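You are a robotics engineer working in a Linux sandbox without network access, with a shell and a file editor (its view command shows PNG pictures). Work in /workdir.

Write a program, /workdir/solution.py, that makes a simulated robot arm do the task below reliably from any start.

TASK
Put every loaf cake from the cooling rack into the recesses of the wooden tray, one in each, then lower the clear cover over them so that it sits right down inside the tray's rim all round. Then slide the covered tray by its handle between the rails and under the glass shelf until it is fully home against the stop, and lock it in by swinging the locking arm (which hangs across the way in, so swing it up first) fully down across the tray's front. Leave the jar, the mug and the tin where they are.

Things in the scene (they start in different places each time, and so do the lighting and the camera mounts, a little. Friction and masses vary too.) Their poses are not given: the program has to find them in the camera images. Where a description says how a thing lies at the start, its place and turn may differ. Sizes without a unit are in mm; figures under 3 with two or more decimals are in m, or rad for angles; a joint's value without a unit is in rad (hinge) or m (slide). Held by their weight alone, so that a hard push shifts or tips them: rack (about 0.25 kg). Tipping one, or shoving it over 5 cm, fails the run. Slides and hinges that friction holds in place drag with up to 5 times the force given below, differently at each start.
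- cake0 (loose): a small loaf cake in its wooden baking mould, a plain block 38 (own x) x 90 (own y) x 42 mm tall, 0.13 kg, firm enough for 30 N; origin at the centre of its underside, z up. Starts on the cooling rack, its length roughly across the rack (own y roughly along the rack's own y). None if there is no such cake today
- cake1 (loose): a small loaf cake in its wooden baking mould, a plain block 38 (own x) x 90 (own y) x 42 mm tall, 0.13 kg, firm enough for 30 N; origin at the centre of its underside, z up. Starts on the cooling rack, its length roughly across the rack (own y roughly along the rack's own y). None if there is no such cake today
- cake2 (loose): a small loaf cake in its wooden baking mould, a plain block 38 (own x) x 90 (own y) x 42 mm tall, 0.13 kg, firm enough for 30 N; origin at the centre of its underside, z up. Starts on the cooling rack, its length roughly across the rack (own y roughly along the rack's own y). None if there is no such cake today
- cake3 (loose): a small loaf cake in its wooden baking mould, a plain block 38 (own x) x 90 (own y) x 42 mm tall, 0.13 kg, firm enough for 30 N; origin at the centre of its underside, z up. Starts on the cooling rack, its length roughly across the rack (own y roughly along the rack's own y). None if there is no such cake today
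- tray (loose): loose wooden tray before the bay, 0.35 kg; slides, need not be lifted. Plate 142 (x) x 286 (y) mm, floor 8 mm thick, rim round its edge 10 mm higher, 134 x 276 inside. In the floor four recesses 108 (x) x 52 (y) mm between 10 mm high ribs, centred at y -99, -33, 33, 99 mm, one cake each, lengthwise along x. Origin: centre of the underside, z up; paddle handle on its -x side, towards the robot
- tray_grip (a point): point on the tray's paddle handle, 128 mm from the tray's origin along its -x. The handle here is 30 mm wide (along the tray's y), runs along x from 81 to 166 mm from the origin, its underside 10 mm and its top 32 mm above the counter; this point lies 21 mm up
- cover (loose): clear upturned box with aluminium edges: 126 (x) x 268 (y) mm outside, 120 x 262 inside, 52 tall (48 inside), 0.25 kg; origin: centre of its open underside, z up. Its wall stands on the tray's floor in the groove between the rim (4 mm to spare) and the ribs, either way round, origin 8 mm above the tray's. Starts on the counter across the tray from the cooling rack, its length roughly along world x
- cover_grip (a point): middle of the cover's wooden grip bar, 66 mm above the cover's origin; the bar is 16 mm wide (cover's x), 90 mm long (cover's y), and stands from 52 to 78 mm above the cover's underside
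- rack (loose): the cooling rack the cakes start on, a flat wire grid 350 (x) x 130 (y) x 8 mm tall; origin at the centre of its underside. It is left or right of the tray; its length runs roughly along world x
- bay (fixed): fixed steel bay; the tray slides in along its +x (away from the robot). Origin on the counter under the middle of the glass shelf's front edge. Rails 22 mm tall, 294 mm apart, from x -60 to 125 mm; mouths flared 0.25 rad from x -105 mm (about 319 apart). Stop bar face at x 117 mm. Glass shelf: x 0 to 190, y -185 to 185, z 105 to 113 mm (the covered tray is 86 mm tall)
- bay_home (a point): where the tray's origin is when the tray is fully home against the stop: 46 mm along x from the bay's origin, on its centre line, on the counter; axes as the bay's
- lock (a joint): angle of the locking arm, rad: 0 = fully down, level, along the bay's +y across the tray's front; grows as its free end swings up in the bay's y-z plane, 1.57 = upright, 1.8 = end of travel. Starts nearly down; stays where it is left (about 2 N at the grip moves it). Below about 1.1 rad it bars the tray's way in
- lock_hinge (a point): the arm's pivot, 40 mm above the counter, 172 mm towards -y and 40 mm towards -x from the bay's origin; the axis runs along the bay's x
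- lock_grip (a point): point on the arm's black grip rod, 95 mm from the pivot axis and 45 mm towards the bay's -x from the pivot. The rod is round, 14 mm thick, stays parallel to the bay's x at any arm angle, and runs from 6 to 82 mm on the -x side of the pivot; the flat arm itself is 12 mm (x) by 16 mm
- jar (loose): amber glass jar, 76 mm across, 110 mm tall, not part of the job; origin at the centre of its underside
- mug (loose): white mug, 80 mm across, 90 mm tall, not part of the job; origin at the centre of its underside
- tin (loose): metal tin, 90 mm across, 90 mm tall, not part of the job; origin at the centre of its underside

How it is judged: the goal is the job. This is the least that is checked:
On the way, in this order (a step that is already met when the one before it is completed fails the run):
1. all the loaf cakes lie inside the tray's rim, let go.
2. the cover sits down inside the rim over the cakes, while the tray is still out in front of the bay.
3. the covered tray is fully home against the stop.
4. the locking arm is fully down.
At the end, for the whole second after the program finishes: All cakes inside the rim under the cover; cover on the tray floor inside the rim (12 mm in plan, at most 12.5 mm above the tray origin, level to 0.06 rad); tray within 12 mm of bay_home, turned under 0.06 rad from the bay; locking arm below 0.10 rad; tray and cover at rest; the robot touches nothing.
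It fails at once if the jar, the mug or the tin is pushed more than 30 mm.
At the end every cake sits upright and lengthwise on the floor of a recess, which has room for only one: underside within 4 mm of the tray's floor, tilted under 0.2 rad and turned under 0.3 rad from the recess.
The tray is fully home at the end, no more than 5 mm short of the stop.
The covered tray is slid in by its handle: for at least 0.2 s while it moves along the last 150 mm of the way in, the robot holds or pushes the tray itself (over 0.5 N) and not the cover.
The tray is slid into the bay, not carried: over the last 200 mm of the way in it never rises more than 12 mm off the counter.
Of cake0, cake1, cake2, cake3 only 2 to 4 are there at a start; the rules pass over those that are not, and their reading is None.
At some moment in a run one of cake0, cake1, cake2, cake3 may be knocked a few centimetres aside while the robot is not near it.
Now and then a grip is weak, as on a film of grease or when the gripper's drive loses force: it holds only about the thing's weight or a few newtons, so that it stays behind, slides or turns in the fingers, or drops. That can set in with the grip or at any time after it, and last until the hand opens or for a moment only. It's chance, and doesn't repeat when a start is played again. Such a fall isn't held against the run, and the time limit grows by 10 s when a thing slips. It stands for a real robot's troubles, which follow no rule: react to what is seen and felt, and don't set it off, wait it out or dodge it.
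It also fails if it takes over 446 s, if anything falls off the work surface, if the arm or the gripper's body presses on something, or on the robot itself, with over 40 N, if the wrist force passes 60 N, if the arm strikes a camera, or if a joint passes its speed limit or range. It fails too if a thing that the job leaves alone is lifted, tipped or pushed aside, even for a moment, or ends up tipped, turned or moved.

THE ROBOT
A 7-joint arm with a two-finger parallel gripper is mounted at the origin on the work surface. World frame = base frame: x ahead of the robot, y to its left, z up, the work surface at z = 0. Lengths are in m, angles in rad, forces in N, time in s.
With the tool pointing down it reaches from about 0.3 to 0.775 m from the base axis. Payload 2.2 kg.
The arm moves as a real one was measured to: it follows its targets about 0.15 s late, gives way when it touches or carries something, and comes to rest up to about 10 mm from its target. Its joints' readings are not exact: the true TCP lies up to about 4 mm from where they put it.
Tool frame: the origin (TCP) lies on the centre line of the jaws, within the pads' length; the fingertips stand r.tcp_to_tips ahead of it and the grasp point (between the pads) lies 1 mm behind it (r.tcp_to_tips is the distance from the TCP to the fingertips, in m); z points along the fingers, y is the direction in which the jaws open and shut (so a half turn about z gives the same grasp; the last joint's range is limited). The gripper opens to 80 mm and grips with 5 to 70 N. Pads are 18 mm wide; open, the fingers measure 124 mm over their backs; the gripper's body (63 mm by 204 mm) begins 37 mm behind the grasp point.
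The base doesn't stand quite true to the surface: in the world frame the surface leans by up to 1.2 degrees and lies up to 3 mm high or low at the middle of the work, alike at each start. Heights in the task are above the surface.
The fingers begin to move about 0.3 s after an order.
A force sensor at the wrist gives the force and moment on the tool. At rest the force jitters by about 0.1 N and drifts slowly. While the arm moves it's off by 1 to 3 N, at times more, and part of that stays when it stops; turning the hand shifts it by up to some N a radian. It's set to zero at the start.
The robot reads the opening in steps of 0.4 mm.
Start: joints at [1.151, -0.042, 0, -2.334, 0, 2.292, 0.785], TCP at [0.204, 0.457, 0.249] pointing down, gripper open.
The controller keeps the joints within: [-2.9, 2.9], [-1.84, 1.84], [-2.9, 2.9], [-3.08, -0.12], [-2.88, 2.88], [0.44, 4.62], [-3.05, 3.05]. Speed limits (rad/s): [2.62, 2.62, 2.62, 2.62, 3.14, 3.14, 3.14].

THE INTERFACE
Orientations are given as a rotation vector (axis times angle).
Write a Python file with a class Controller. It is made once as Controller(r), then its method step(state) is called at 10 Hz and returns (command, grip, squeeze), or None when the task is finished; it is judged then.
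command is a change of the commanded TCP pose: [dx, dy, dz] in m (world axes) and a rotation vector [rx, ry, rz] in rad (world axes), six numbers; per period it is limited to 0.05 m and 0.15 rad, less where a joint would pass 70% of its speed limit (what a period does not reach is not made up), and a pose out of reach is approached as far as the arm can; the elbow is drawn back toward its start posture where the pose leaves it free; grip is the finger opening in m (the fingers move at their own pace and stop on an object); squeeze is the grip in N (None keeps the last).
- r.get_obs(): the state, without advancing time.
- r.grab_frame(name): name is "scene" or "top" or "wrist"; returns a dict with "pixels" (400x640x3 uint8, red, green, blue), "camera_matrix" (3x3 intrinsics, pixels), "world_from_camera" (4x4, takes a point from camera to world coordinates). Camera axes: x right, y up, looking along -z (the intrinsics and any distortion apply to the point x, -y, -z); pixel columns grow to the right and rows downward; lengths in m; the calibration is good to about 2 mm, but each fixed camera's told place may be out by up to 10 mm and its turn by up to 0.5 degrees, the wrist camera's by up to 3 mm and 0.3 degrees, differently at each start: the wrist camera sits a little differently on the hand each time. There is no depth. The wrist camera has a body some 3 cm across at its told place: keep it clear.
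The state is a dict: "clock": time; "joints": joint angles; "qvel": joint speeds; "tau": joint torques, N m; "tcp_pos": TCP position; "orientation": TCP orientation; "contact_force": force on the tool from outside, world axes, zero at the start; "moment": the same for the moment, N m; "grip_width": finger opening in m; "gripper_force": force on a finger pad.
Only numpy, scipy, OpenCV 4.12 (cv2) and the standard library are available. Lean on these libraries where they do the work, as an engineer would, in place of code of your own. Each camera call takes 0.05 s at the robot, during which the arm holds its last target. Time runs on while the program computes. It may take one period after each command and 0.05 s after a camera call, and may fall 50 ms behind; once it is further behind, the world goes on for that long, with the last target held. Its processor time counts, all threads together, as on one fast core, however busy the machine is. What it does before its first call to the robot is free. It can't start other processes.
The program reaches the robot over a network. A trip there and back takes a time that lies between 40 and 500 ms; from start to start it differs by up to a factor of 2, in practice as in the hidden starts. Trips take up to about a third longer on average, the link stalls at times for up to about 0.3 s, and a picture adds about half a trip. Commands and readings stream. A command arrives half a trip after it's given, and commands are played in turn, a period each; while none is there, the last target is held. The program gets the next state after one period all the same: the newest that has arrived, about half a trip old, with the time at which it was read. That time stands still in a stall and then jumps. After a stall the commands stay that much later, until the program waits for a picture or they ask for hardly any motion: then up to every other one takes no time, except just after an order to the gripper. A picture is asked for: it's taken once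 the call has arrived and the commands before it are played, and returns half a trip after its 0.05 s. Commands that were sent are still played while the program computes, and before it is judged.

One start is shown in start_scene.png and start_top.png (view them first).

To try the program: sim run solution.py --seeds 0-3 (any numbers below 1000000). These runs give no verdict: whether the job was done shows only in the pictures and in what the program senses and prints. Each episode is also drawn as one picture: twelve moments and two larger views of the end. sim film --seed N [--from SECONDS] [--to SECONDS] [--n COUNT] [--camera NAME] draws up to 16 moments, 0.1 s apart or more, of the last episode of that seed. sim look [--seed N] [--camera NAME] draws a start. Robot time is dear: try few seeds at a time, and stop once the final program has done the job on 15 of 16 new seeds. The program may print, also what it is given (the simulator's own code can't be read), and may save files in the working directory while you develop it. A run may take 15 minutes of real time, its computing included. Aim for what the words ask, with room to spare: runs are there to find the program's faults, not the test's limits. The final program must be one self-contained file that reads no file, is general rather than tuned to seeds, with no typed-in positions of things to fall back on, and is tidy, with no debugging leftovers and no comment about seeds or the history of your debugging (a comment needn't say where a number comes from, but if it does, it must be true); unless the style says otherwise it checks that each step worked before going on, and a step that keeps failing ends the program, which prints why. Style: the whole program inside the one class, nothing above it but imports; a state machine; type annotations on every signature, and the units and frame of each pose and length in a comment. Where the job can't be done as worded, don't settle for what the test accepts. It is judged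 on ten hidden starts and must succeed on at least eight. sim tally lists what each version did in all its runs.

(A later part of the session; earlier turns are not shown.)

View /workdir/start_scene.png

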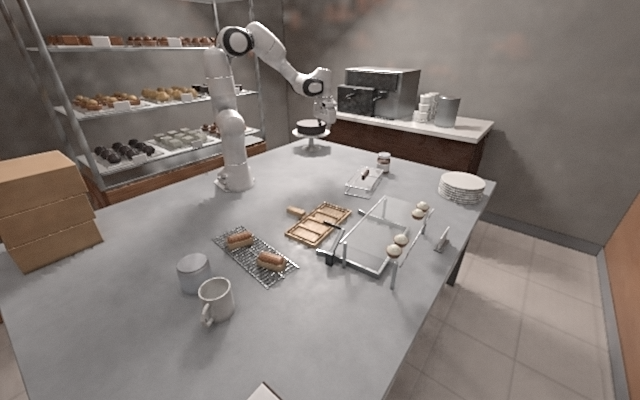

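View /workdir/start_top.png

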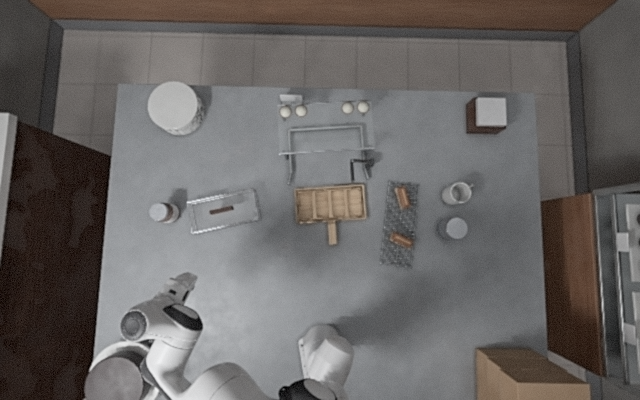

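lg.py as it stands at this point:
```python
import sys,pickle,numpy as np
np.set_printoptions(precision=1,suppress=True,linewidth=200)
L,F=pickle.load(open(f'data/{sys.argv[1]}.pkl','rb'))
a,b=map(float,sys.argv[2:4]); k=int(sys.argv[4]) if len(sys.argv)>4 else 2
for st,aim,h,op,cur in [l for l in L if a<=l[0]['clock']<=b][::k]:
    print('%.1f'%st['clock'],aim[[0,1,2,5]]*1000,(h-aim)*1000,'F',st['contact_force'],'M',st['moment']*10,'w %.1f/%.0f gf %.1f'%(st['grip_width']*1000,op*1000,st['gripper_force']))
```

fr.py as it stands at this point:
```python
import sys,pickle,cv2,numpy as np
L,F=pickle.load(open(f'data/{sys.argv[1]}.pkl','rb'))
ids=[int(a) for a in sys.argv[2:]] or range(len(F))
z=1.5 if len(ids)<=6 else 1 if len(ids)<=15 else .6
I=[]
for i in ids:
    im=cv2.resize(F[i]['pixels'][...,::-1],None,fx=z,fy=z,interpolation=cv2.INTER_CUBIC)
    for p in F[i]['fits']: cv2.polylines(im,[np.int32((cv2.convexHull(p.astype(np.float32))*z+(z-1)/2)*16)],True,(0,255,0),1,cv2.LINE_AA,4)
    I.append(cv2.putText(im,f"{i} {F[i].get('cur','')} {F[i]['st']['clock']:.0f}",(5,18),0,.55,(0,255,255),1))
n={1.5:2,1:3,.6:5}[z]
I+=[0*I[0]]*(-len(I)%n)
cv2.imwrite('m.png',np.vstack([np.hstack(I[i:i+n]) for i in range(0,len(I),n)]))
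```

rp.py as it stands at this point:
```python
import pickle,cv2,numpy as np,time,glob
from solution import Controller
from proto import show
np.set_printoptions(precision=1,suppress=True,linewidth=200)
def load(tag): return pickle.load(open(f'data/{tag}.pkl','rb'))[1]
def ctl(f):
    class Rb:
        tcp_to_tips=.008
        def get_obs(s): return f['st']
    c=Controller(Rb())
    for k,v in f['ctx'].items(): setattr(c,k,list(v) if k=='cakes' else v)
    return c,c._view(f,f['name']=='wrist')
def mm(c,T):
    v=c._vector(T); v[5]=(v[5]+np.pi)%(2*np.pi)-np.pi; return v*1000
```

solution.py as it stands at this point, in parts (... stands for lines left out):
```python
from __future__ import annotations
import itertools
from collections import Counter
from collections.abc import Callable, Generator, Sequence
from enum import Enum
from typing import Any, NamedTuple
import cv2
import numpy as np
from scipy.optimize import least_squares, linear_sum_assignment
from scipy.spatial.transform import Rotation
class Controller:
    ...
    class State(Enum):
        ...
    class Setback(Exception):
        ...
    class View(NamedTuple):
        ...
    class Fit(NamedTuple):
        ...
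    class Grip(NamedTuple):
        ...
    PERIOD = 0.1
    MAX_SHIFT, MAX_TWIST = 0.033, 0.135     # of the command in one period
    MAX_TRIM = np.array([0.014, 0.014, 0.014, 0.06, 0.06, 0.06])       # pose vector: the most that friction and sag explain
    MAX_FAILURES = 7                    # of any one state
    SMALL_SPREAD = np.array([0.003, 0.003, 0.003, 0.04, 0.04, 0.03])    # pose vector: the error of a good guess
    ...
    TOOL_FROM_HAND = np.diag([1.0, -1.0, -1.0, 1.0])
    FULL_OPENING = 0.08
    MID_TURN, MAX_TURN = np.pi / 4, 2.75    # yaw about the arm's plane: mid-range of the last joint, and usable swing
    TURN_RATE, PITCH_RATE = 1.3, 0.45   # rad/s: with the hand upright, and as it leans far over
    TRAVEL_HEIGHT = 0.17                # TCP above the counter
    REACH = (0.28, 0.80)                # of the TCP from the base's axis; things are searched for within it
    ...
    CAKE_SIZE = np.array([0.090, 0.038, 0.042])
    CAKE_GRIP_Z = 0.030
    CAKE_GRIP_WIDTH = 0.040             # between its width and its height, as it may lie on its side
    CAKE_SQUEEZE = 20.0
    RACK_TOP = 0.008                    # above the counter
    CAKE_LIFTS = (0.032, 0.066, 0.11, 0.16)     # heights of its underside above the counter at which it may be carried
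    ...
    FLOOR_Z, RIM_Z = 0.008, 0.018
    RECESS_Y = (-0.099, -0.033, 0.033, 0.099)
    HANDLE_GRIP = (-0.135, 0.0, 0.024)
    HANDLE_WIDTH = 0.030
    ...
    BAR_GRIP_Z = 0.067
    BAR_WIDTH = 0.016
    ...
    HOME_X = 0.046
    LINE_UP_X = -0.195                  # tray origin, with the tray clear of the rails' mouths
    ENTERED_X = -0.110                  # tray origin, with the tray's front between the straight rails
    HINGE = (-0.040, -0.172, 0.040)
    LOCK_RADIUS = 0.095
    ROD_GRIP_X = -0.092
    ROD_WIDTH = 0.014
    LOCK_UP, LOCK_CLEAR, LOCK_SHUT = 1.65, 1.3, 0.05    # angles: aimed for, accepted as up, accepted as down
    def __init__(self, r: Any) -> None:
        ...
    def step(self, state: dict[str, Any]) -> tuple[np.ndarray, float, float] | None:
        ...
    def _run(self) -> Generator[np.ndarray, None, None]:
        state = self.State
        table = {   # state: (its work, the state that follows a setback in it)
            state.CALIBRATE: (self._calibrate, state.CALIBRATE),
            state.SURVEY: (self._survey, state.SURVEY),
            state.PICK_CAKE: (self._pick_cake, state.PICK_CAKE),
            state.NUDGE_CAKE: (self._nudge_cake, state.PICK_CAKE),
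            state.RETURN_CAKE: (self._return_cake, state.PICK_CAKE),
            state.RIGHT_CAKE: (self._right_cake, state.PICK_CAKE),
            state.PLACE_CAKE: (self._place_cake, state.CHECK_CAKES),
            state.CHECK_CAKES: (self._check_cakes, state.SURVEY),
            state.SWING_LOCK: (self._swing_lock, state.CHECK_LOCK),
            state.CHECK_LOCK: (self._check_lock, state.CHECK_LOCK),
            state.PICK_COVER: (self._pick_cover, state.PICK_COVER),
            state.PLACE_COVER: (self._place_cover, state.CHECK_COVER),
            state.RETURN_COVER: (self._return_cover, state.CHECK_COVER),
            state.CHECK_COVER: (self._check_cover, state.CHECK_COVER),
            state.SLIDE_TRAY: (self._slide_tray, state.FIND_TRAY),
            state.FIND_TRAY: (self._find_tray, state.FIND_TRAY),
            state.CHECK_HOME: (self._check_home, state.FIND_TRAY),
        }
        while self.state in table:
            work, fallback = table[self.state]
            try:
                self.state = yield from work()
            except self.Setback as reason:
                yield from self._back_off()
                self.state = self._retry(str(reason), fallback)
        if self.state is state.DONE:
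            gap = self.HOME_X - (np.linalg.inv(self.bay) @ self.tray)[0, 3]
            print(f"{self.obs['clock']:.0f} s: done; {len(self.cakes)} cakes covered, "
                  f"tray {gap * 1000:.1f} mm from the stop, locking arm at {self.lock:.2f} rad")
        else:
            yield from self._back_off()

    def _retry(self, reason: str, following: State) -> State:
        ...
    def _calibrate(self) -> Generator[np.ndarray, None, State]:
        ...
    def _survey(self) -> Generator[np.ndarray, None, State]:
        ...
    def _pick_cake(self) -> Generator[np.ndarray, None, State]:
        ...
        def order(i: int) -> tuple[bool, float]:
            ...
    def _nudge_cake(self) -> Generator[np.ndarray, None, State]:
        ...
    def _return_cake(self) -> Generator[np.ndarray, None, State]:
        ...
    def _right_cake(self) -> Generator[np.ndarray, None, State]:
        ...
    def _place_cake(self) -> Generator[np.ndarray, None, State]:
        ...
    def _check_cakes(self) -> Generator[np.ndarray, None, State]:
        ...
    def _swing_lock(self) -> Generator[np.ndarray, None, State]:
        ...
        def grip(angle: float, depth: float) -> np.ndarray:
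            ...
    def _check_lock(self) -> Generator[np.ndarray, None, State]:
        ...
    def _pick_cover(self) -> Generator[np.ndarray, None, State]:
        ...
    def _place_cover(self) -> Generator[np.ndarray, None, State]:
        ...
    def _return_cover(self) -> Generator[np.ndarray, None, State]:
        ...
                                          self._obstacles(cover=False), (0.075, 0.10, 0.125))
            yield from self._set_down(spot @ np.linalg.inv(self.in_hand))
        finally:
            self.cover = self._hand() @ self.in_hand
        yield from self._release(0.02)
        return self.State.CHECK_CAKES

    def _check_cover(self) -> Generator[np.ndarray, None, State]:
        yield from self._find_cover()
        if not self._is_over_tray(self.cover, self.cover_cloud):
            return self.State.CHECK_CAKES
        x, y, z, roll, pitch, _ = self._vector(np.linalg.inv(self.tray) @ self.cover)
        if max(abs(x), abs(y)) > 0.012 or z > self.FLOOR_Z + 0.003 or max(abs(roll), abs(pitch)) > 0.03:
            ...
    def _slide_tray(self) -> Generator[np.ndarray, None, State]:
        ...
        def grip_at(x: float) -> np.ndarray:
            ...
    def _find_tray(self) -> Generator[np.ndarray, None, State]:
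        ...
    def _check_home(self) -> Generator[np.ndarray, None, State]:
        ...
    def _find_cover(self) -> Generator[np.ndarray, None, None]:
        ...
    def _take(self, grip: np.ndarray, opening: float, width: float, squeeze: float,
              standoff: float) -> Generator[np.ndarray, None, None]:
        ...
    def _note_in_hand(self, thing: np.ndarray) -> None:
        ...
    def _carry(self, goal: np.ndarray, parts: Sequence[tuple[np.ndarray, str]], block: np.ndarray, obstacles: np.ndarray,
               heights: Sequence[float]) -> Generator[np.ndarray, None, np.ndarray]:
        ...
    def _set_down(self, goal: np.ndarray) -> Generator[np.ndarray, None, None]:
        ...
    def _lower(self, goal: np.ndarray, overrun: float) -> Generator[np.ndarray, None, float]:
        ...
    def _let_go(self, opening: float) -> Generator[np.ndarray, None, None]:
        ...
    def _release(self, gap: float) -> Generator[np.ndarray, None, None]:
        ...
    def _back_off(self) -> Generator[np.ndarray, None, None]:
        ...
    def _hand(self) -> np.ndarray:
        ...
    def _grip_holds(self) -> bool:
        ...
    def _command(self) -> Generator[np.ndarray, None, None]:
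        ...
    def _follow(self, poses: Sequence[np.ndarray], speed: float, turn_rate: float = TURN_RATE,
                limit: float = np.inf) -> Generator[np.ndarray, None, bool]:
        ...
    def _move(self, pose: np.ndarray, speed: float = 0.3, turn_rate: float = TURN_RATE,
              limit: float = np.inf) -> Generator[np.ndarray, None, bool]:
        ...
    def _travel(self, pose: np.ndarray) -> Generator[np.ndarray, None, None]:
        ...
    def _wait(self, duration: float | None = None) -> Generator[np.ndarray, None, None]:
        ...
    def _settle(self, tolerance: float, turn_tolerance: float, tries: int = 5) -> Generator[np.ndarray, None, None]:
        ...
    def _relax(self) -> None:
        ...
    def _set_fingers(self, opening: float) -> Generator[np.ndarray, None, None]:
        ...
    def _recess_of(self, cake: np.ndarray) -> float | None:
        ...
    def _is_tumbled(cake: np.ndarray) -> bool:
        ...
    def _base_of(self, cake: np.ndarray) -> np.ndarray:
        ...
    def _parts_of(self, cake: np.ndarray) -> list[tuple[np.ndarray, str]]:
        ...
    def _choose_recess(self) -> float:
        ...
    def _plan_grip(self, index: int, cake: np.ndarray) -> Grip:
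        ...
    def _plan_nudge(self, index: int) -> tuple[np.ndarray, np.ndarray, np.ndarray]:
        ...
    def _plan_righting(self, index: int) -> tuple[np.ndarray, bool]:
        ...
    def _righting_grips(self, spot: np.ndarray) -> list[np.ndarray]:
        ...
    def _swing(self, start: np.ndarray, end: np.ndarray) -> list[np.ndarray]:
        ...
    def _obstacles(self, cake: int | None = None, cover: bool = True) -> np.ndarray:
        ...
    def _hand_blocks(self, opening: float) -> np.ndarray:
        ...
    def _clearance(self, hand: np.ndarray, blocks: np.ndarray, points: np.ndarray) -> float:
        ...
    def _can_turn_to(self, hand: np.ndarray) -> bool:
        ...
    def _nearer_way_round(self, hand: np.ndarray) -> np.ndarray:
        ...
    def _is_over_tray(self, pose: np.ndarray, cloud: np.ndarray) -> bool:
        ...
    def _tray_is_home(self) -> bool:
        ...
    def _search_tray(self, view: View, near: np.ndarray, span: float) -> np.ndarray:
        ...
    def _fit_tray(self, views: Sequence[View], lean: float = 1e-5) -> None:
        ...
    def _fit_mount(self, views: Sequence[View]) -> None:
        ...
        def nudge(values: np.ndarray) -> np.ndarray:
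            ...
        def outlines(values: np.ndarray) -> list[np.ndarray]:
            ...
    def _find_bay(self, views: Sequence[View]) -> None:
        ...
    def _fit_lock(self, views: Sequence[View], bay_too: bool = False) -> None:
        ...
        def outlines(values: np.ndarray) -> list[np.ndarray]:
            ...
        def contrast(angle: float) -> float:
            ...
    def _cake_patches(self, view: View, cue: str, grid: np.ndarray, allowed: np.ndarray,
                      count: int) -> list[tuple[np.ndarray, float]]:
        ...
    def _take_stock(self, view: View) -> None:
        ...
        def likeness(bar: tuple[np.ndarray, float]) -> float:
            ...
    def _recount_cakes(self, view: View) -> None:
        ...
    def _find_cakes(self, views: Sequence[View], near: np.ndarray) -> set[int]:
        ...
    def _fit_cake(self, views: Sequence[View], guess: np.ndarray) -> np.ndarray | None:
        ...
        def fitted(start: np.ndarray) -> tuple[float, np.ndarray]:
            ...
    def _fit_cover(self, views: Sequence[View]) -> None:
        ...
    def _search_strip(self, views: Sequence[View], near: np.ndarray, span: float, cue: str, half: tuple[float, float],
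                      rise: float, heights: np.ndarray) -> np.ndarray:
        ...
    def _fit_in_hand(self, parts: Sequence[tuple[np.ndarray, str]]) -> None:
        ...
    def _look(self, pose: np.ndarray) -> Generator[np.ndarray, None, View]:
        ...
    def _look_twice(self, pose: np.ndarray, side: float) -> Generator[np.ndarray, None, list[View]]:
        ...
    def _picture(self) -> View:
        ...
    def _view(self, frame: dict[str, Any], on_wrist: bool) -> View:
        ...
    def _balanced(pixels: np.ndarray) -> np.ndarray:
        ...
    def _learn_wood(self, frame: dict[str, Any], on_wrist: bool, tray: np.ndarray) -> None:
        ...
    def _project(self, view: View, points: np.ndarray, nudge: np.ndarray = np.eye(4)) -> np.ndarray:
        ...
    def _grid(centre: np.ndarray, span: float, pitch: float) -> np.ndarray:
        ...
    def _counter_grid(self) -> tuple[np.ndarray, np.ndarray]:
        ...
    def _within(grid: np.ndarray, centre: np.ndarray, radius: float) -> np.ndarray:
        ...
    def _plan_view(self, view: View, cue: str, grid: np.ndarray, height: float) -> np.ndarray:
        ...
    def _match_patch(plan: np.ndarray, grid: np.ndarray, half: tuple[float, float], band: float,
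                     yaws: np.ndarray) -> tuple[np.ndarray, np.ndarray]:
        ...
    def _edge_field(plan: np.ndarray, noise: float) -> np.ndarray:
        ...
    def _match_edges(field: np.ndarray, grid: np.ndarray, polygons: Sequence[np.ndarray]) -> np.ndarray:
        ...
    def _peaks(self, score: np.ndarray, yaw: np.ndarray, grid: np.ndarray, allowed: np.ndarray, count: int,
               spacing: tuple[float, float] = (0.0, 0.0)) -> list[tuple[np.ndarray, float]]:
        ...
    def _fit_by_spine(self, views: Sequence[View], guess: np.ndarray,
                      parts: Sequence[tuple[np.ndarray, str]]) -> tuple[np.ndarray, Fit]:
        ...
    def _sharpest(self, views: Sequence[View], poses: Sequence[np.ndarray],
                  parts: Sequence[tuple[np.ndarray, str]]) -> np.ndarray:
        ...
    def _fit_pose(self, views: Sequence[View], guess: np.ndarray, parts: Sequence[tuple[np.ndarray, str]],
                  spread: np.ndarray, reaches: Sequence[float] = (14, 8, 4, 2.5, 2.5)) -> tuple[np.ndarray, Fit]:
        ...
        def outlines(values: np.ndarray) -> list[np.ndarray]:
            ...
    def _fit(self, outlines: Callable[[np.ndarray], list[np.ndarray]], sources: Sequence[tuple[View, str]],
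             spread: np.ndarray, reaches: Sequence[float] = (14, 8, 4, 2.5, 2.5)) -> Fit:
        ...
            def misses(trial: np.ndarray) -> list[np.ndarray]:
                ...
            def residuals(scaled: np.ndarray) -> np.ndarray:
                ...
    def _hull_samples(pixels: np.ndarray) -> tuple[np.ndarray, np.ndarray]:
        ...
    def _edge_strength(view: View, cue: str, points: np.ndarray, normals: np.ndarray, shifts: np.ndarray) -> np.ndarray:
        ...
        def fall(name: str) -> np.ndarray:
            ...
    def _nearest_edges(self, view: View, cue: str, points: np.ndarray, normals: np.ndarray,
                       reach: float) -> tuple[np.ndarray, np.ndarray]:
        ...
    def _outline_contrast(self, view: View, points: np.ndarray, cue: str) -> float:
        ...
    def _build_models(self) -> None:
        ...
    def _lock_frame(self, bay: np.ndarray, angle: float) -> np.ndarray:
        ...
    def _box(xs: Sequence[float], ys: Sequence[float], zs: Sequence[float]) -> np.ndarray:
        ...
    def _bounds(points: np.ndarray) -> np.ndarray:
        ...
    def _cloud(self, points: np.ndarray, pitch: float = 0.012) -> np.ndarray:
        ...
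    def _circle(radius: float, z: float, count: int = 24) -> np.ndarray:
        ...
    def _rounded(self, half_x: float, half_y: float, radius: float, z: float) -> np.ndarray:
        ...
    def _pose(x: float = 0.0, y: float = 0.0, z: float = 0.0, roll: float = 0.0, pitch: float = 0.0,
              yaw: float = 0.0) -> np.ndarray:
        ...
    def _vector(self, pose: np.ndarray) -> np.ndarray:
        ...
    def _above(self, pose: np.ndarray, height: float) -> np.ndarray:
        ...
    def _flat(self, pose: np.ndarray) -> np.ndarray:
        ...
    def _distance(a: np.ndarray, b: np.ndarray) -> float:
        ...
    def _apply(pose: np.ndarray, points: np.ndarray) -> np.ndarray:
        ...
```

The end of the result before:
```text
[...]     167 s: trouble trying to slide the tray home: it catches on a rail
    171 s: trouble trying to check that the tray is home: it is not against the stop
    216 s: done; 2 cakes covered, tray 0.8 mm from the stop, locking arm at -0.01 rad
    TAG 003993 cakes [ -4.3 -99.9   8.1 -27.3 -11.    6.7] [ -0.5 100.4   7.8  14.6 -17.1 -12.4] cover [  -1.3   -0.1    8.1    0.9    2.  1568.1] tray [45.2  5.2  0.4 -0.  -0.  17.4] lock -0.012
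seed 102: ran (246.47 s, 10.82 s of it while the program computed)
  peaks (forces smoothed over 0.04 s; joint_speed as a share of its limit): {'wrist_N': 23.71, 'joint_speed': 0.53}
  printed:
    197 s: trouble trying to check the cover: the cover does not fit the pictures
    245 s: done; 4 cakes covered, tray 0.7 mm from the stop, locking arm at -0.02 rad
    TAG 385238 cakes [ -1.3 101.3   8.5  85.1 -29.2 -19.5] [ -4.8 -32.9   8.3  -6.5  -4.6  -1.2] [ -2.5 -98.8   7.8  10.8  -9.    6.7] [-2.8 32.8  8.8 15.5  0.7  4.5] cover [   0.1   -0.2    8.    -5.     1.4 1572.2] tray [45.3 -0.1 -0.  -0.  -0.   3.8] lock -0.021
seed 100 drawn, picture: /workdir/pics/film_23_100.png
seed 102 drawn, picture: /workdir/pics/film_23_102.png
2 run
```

```bash
cd /workdir && sed -n 1,6p data/003993.txt | cut -c1-330; cut -c1-200 data/003993.txt | sed -n '/_slide_tray/,/_swing_lock/p'; python3 lg.py 003993 153 163 3; python3 lg.py 003993 181 196 6; cut -c1-200 data/385238.txt | sed -n '/_check_cover/,/_slide/p'; python3 fr.py 003993 4 5; cp m.png m3.png;  python3 - <<'E'
from rp import *
import os
F=load('385238'); ids=[i for i,f in enumerate(F) if f.get('cur')=='_check_cover']; os.system('python3 fr.py 385238 '+' '.join(map(str,ids)))
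cv2.imwrite('m.png',np.vstack([cv2.imread('m3.png'),cv2.imread('m.png')]))
E
```

View /workdir/m.png

```text
0.0 == _calibrate
4.9   fit#2 ['warm', 'warm'] [96 82] [100 100] [ -0.8  -0.3   3.8  20.  -12.5   4.1]
13.1   fit#6 ['warm', 'warm', 'warm'] [ 96 100 100] [100  54 100] [ 1.8 -0.4  0.1 -0.   0.8 -0.   2.2 -0.5  0.3  1.8]
13.1   fit#6 ['dark', 'dark', 'any'] [ 81  73  88  85  72  41  50  86 100 100] [100 100  84  66 100  80 100 100 100 100] [-0.8  0.4 -0.2  0.   0.   2.7  7.5]
13.1 lag 0.78 ground [  0.1   0.   -5.3  19.7 -12.2  -0. ] fix [ 0.5  2.2  0.7 -1.8  0.3  0.1] top [ 4.  14.4] tray [560.  117.4   0.    0.    0.  -25.9] bay [750.7  98.8  -0.2   0.    0.  -83.2] rel [-191.6    2.7    0.2   -0.    -0.    57.3] lock 0.572 {False: 0.7378970384597778, True: 0.7272576093673706}
13.1 == _survey
144.8 == _slide_tray
150.0   settle 2.0s [-0.3  0.1  2.4  0.4 -1.8 -3. ] trim [ 4.4 -0.4 -1.2  3.9 22.5 17.4]
151.7   settle 0.1s [-0.9 -0.2  1.7  0.6 -1.4 -3.2] trim [ 4.4 -0.4 -1.2  3.9 22.5 17.4]
158.0   settle 2.8s [ 2.   0.1  1.8 -0.7  5.4  2.9] trim [  2.9  -1.3  -7.5  -4.6 -16.  -30.6]
160.9 SETBACK it catches on a rail
160.9 == _back_off
166.7 == _find_tray
168.8 tray in bay [-126.    -1.8    0.2   -0.    -0.   -66.8] lock 1.545
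168.8 == _check_home
170.9   fit#36 ['warm', 'warm'] [86 83] [ 74 100] [-0.3  1.1 -0.2  0.  -0.  -1.4]
170.9 tray in bay [-122.8   -0.9    0.    -0.    -0.   -68.2] lock 1.545
170.9 == _slide_tray
174.1   settle 1.5s [-1.3  1.4  2.2 -3.5 -4.3  0.1] trim [ 4.2  2.5 -1.5 -2.8 20.4 -5.9]
175.8   settle 0.1s [-0.7  0.6  1.6 -2.8 -2.8 -2.2] trim [ 4.2  2.5 -1.5 -2.8 20.4 -5.9]
182.9   settle 1.8s [ 1.5  0.3  1.6 -1.4  5.5 -2.6] trim [ 5.4 -2.4 -4.8  5.2 -4.2 22. ]
194.7 tray in bay [42.7  4.2  0.2 -0.  -0.   3.5] lock 1.545
194.7 == _check_home
196.7   fit#37 ['warm', 'warm'] [83 75] [ 79 100] [-0.2  0.  -0.1 -0.  -0.  -4.4]
196.7 tray in bay [44.5  4.2  0.1 -0.  -0.  -0.9] lock 1.545
196.7 == _swing_lock
153.0 [ 425.   120.9   24.1 3116.2] [-0.7 -0.1  1.8  1.1 -0.7 -2.2] F [0.4 1.5 0.1] M [-0.4 -0.6  0.5] w 29.5/0 gf 70.0
153.3 [ 422.7  124.8   23.9 3074. ] [ 1.6 -4.   2.1  1.2 -0.7 40. ] F [0.5 1.5 0.2] M [-0.3 -0.3  0.3] w 29.5/0 gf 70.0
153.6 [ 427.2  125.8   23.8 3058.4] [-2.8 -5.   2.2  1.3 -0.7 55.7] F [0.3 1.2 0.4] M [-0.3 -0.3  0.2] w 29.5/0 gf 70.0
153.9 [ 435.6  125.1   23.8 3058.4] [-11.4  -3.6   2.1   3.6   0.3  52.2] F [1.1 0.1 0.4] M [ 0.5 -1.4  0.2] w 29.5/0 gf 70.0
154.2 [ 444.   124.4   23.8 3058.4] [-20.2   0.2   2.2   4.8   1.9  35. ] F [-1.5  1.8 -0.5] M [4.2 3.8 0.8] w 29.5/0 gf 70.0
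154.5 [ 446.8  124.1   23.8 3058.4] [-15.6   0.4   2.2   3.6   9.9  30.9] F [-1.7  1.5  0.4] M [2.5 5.6 0.4] w 29.5/0 gf 70.0
154.8 [ 446.8  124.1   23.8 3058.4] [-7.   0.5  2.2  2.  19.2 26.9] F [-1.4  2.   0.1] M [0.9 8.5 0.4] w 29.5/0 gf 70.0
155.1 [ 446.8  124.1   23.8 3058.4] [-2.   0.5  2.1  2.1 21.5 24.6] F [-1.9  1.3  2. ] M [0.5 8.8 0.2] w 29.5/0 gf 70.0
155.4 [ 446.8  124.1   23.8 3058.4] [-2.   0.5  2.2  2.1 21.5 24.7] F [-1.8  1.4  1.6] M [0.5 8.7 0.3] w 29.5/0 gf 70.0
155.7 [ 446.8  124.1   23.8 3058.4] [-2.   0.5  2.2  2.1 21.5 24.7] F [-1.8  1.2  1.9] M [0.6 8.7 0.3] w 29.5/0 gf 70.0
156.0 [ 446.8  124.1   23.8 3058.4] [-0.3  0.4  2.2  4.3 11.1 18.9] F [-2.2  2.   2.5] M [4.5 6.9 1.4] w 29.5/0 gf 70.0
156.3 [ 446.8  124.1   23.8 3058.4] [ 1.6  0.2  2.1  4.2  9.9 15.7] F [-2.   2.   3.6] M [4.3 6.5 1.2] w 29.5/0 gf 70.0
156.6 [ 446.8  124.1   23.8 3058.4] [ 1.5  0.2  2.1  4.2  9.9 15.7] F [-2.3  1.9  3.7] M [4.4 6.5 1.3] w 29.5/0 gf 70.0
156.9 [ 446.8  124.1   23.8 3058.4] [1.8 0.2 2.1 2.9 8.1 9.6] F [-1.6  2.7  5.4] M [4.8 4.7 2.9] w 29.5/0 gf 70.0
157.2 [ 446.8  124.1   23.8 3058.4] [2.  0.1 2.1 2.3 7.1 7.6] F [-1.1  2.9  5.2] M [4.2 4.3 3. ] w 29.5/0 gf 70.0
157.5 [ 446.8  124.1   23.8 3058.4] [2.  0.1 2.1 2.  7.1 7.4] F [-1.2  2.8  5. ] M [3.9 4.3 2.9] w 29.5/0 gf 70.0
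157.8 [ 446.8  124.1   23.8 3058.4] [1.9 0.1 1.8 0.  5.9 3.6] F [-0.5  3.3  7.3] M [2.  2.2 3.2] w 29.5/0 gf 70.1
158.1 [ 453.7  123.5   23.8 3058.4] [-5.   0.7  1.8 -0.7  5.4  2.9] F [-0.6  3.   7. ] M [1.1 2.  3.2] w 29.5/0 gf 70.1
158.4 [ 464.2  122.7   23.8 3058.4] [-15.4   1.6   1.8  -0.8   5.4   2.8] F [-0.4  3.   7.1] M [0.9 2.  3.4] w 29.5/0 gf 70.1
158.7 [ 474.6  121.8   23.8 3058.4] [-24.2   1.9   2.1   0.3   1.1  -0.1] F [-2.7  2.9  7.2] M [1.6 7.1 1.7] w 29.5/0 gf 70.0
159.0 [ 485.1  120.9   23.8 3058.4] [-24.9   0.7   2.1   0.2  -0.5 -10. ] F [-3.   1.5  6.9] M [-0.3  6.8  0.7] w 29.5/0 gf 70.0
159.3 [ 495.5  120.1   23.8 3058.4] [-25.6   0.7   2.1  -0.1  -1.5 -17.1] F [-3.   1.4  7.2] M [-1.4  6.8  0.3] w 29.5/0 gf 70.0
159.6 [ 505.9  119.2   23.8 3058.4] [-26.1   1.    2.1  -0.6  -2.1 -23.3] F [-3.1  1.5  6.7] M [-2.   6.7  0.2] w 29.5/0 gf 70.0
159.9 [ 516.4  118.3   23.8 3058.4] [-28.3   2.    2.1   0.6  -8.6 -27.4] F [-8.1  3.4  8.3] M [ 2.9 15.9 -2.2] w 29.5/0 gf 70.0
160.2 [ 489.   121.1   26.  3029.4] [ 0.9  0.9  0.   0.  -3.5 -3.7] F [-14.7   5.9   9.5] M [10.  25.6 -6.9] w 29.5/0 gf 70.0
160.5 [ 489.   121.1   26.  3029.4] [  4.9   4.7   0.1  -0.7 -15.2 -19.1] F [-18.3   9.4   9.8] M [19.9 32.4 -3.7] w 29.5/0 gf 70.1
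160.8 [ 489.   121.1   26.  3029.4] [  6.    6.8  -0.3  -2.2 -16.1 -21.6] F [0.3 4.3 6.8] M [ 3.9 -7.1 -0.2] w 29.5/0 gf 69.9
161.1 [ 494.8  127.8   25.7 3007.7] [ 0.   0.   0.  -0.   0.1  0. ] F [0.8 4.5 7. ] M [ 3.6 -6.5  0.6] w 29.5/0 gf 69.8
161.4 [ 494.8  127.8   25.7 3007.7] [ 0.  0.  0. -0.  0.  0.] F [0.3 4.7 7.1] M [ 3.5 -6.6  0.6] w 29.5/55 gf 69.8
161.7 [ 494.8  127.8   25.7 3007.7] [ 0.1  0.1  0.1 -0.1  0.3  0.1] F [-2.2  2.5  5.9] M [-0.9 -0.9  0.9] w 29.5/55 gf 69.8
162.0 [ 494.8  127.8   25.7 3007.7] [ 0.   0.1  0.  -0.1  0.1  0.1] F [0.2 1.  0.2] M [-0.7 -1.  -0.1] w 33.6/55 gf 0.0
162.3 [ 494.8  127.8   25.7 3007.7] [ 0.   0.1  0.  -0.1  0.1  0.1] F [0.4 1.1 0.3] M [-0.8 -0.7  0. ] w 54.8/55 gf 0.0
162.6 [ 494.8  127.8   29.2 3007.7] [ 0.1  0.1 -3.4 -0.1  0.1  0.1] F [0.3 1.4 0.1] M [-0.6 -0.8 -0. ] w 55.2/55 gf 0.0
162.9 [ 494.8  127.8   39.6 3007.7] [  0.    0.1 -13.8  -0.1   0.1   0.1] F [0.3 1.3 0.5] M [-0.7 -0.8  0.1] w 55.2/55 gf 0.0
181.0 [ 447.   127.1   23.8 3058.4] [ -2.7   4.6   1.6  -5.8  16.8 -24.4] F [-1.5  1.6  1.6] M [-4.2  8.6 -0.2] w 29.5/0 gf 70.0
181.6 [ 447.   127.1   23.8 3058.4] [ -2.7   4.6   1.6  -5.8  16.8 -24.4] F [-1.5  1.6  1.6] M [-3.9  8.6 -0.1] w 29.5/0 gf 70.0
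182.2 [ 447.   127.1   23.8 3058.4] [ 1.6  0.3  1.6 -2.2  7.8 -3.4] F [-1.6  1.7  2.9] M [ 0.4  6.1 -0.2] w 29.5/0 gf 70.0
182.8 [ 447.   127.1   23.8 3058.4] [ 1.5  0.3  1.6 -1.5  5.6 -2.6] F [-0.9  1.6  3.8] M [ 0.9  4.1 -1.1] w 29.5/0 gf 70.0
183.4 [ 467.9  125.4   23.8 3058.4] [-19.3   2.1   1.6  -1.4   5.5  -2.5] F [-1.5  1.6  4.2] M [ 1.   5.5 -1.3] w 29.5/0 gf 70.0
184.0 [ 488.8  123.6   23.8 3058.4] [-24.2   2.5   1.6  -1.3   2.9   3.2] F [-2.4  1.3  3.7] M [1.1 6.5 0.3] w 29.5/0 gf 70.0
184.6 [ 509.7  121.9   23.8 3058.4] [-23.5   2.5   1.6  -1.3   2.7   3.9] F [-2.3  1.8  3. ] M [1.1 6.4 0.3] w 29.5/0 gf 70.0
185.2 [ 530.5  120.2   23.8 3058.4] [-23.3   2.5   1.6  -1.3   2.5   4.1] F [-2.4  1.5  4. ] M [1.3 6.3 0.3] w 29.5/0 gf 70.0
185.8 [ 551.4  118.4   23.8 3058.4] [-24.9   2.6   1.6  -1.3   2.1   4.1] F [-2.6  1.5  4. ] M [0.9 6.4 0.2] w 29.5/0 gf 70.0
186.4 [ 572.3  116.7   23.8 3058.4] [-28.4   2.8   1.6  -1.3   2.1   4.3] F [-2.   1.6  4. ] M [1.1 6.1 0.3] w 29.5/0 gf 70.0
187.0 [ 593.2  114.9   23.8 3058.4] [-28.    2.8   1.6  -1.3   1.9   4.3] F [-1.9  1.6  3.1] M [1.  6.1 0.2] w 29.5/0 gf 70.0
187.6 [ 614.1  113.2   23.8 3058.4] [-29.9   2.9   1.6  -1.4   1.6   4.2] F [-2.9  1.4  3.2] M [0.9 6.1 0.3] w 29.5/0 gf 70.0
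188.2 [ 634.9  111.5   23.8 3058.4] [-28.9   2.8   1.6  -1.5   1.2   4.1] F [-2.3  2.   3.2] M [0.7 5.9 0.3] w 29.5/0 gf 70.0
188.8 [ 652.3  110.    23.8 3058.4] [-25.    2.5   1.6  -1.7   0.7   4. ] F [-3.   1.7  2.8] M [0.4 5.8 0.3] w 29.5/0 gf 70.0
189.4 [ 652.3  110.    23.8 3058.4] [-4.2  0.8  1.6 -1.9  0.2  3.9] F [-2.1  1.4  3.6] M [0.1 5.6 0.2] w 29.5/0 gf 70.0
190.0 [ 658.1  109.5   23.8 3058.4] [-6.6  1.1  1.6 -1.8 -1.   3.7] F [-2.3  1.5  3.9] M [-0.5  5.6  0. ] w 29.5/0 gf 70.0
190.6 [ 665.1  108.9   23.8 3058.4] [-9.2  1.4  1.6 -2.  -1.   3.5] F [-2.8  1.1  4. ] M [-0.   5.7  0.1] w 29.5/0 gf 70.0
191.2 [ 672.1  108.4   23.8 3058.4] [-12.    1.9   1.7  -0.7  -7.7   3.7] F [-6.3  1.9  4.8] M [ 2.2 11.9 -1.2] w 29.5/0 gf 70.0
191.8 [ 660.2  110.1   25.5 3061.9] [ 0.   0.   0.   0.4 -1.8 -0. ] F [-12.6   2.1   6.3] M [ 5.8 21.9 -0.8] w 29.5/0 gf 70.0
192.4 [ 660.2  110.1   25.5 3061.9] [ -0.2   0.1  -0.2   2.7 -13.4  -0. ] F [-7.7  0.9  7.3] M [ 5.8  8.9 -0.9] w 29.5/0 gf 70.0
193.0 [ 660.   110.2   25.4 3061.9] [ 0.  0.  0. -0.  0.  0.] F [-7.7  1.   7.3] M [ 5.7  8.9 -1. ] w 29.5/54 gf 70.0
193.6 [ 660.   110.2   25.4 3061.9] [-0.   0.  -0.  -0.  -0.1  0. ] F [0.6 1.4 0.6] M [-0.6 -1.1  0.1] w 34.4/54 gf 0.0
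194.2 [ 660.   110.2   29.7 3061.9] [-0.   0.  -4.4 -0.  -0.1  0.1] F [0.5 1.5 0.4] M [-0.6 -0.8  0. ] w 54.4/54 gf 0.0
194.8 [ 660.   110.2   74.1 3061.9] [  0.9   0.2 -47.7   0.   -2.1   0.1] F [ 1.2  2.  -0.4] M [-0.6 -0.5  0.1] w 54.4/80 gf 0.0
195.4 [ 677.8  118.8  189.  3061.9] [  -9.8   -6.4 -124.8    0.7  -19.7    1.5] F [ 0.6  0.6 -0.3] M [-0.6 -0.4  0.1] w 54.4/80 gf 0.0
196.0 [ 695.6  127.3  208.  3061.9] [-19.9 -11.  -20.9  -9.5  17.5   5.7] F [0.2 3.  3.2] M [-1.1  0.6  0.1] w 80.1/80 gf 0.0
191.5 == _check_cover
195.0   fit#45 ['bar', 'bar'] [59 43] [100 100] [ -3.9  -0.4  -1.9  -1.8  48.1 -11.7]
195.0   fit#45 ['bar', 'bar', 'metal'] [63 51 32 38 44 35] [100 100  67  56  68  57] [  1.3  -0.    0.6 -13.3  -8.3   2.1]
195.0 SETBACK the cover does not fit the pictures
195.0 == _back_off
196.5 == _check_cover
199.7   fit#47 ['bar', 'bar'] [81 69] [100 100] [-0.5 -0.3 -3.   1.3 35.8 -0.6]
199.7   fit#47 ['bar', 'bar', 'metal'] [ 98  98 100  90  77  99] [100 100  69  65  70  66] [  2.5  -0.5   0.2  -6.4 -34.4   1.2]
199.7 cover [   0.1   -0.2    8.    -5.     1.4 1572.2]
199.7 == _slide_tray
```

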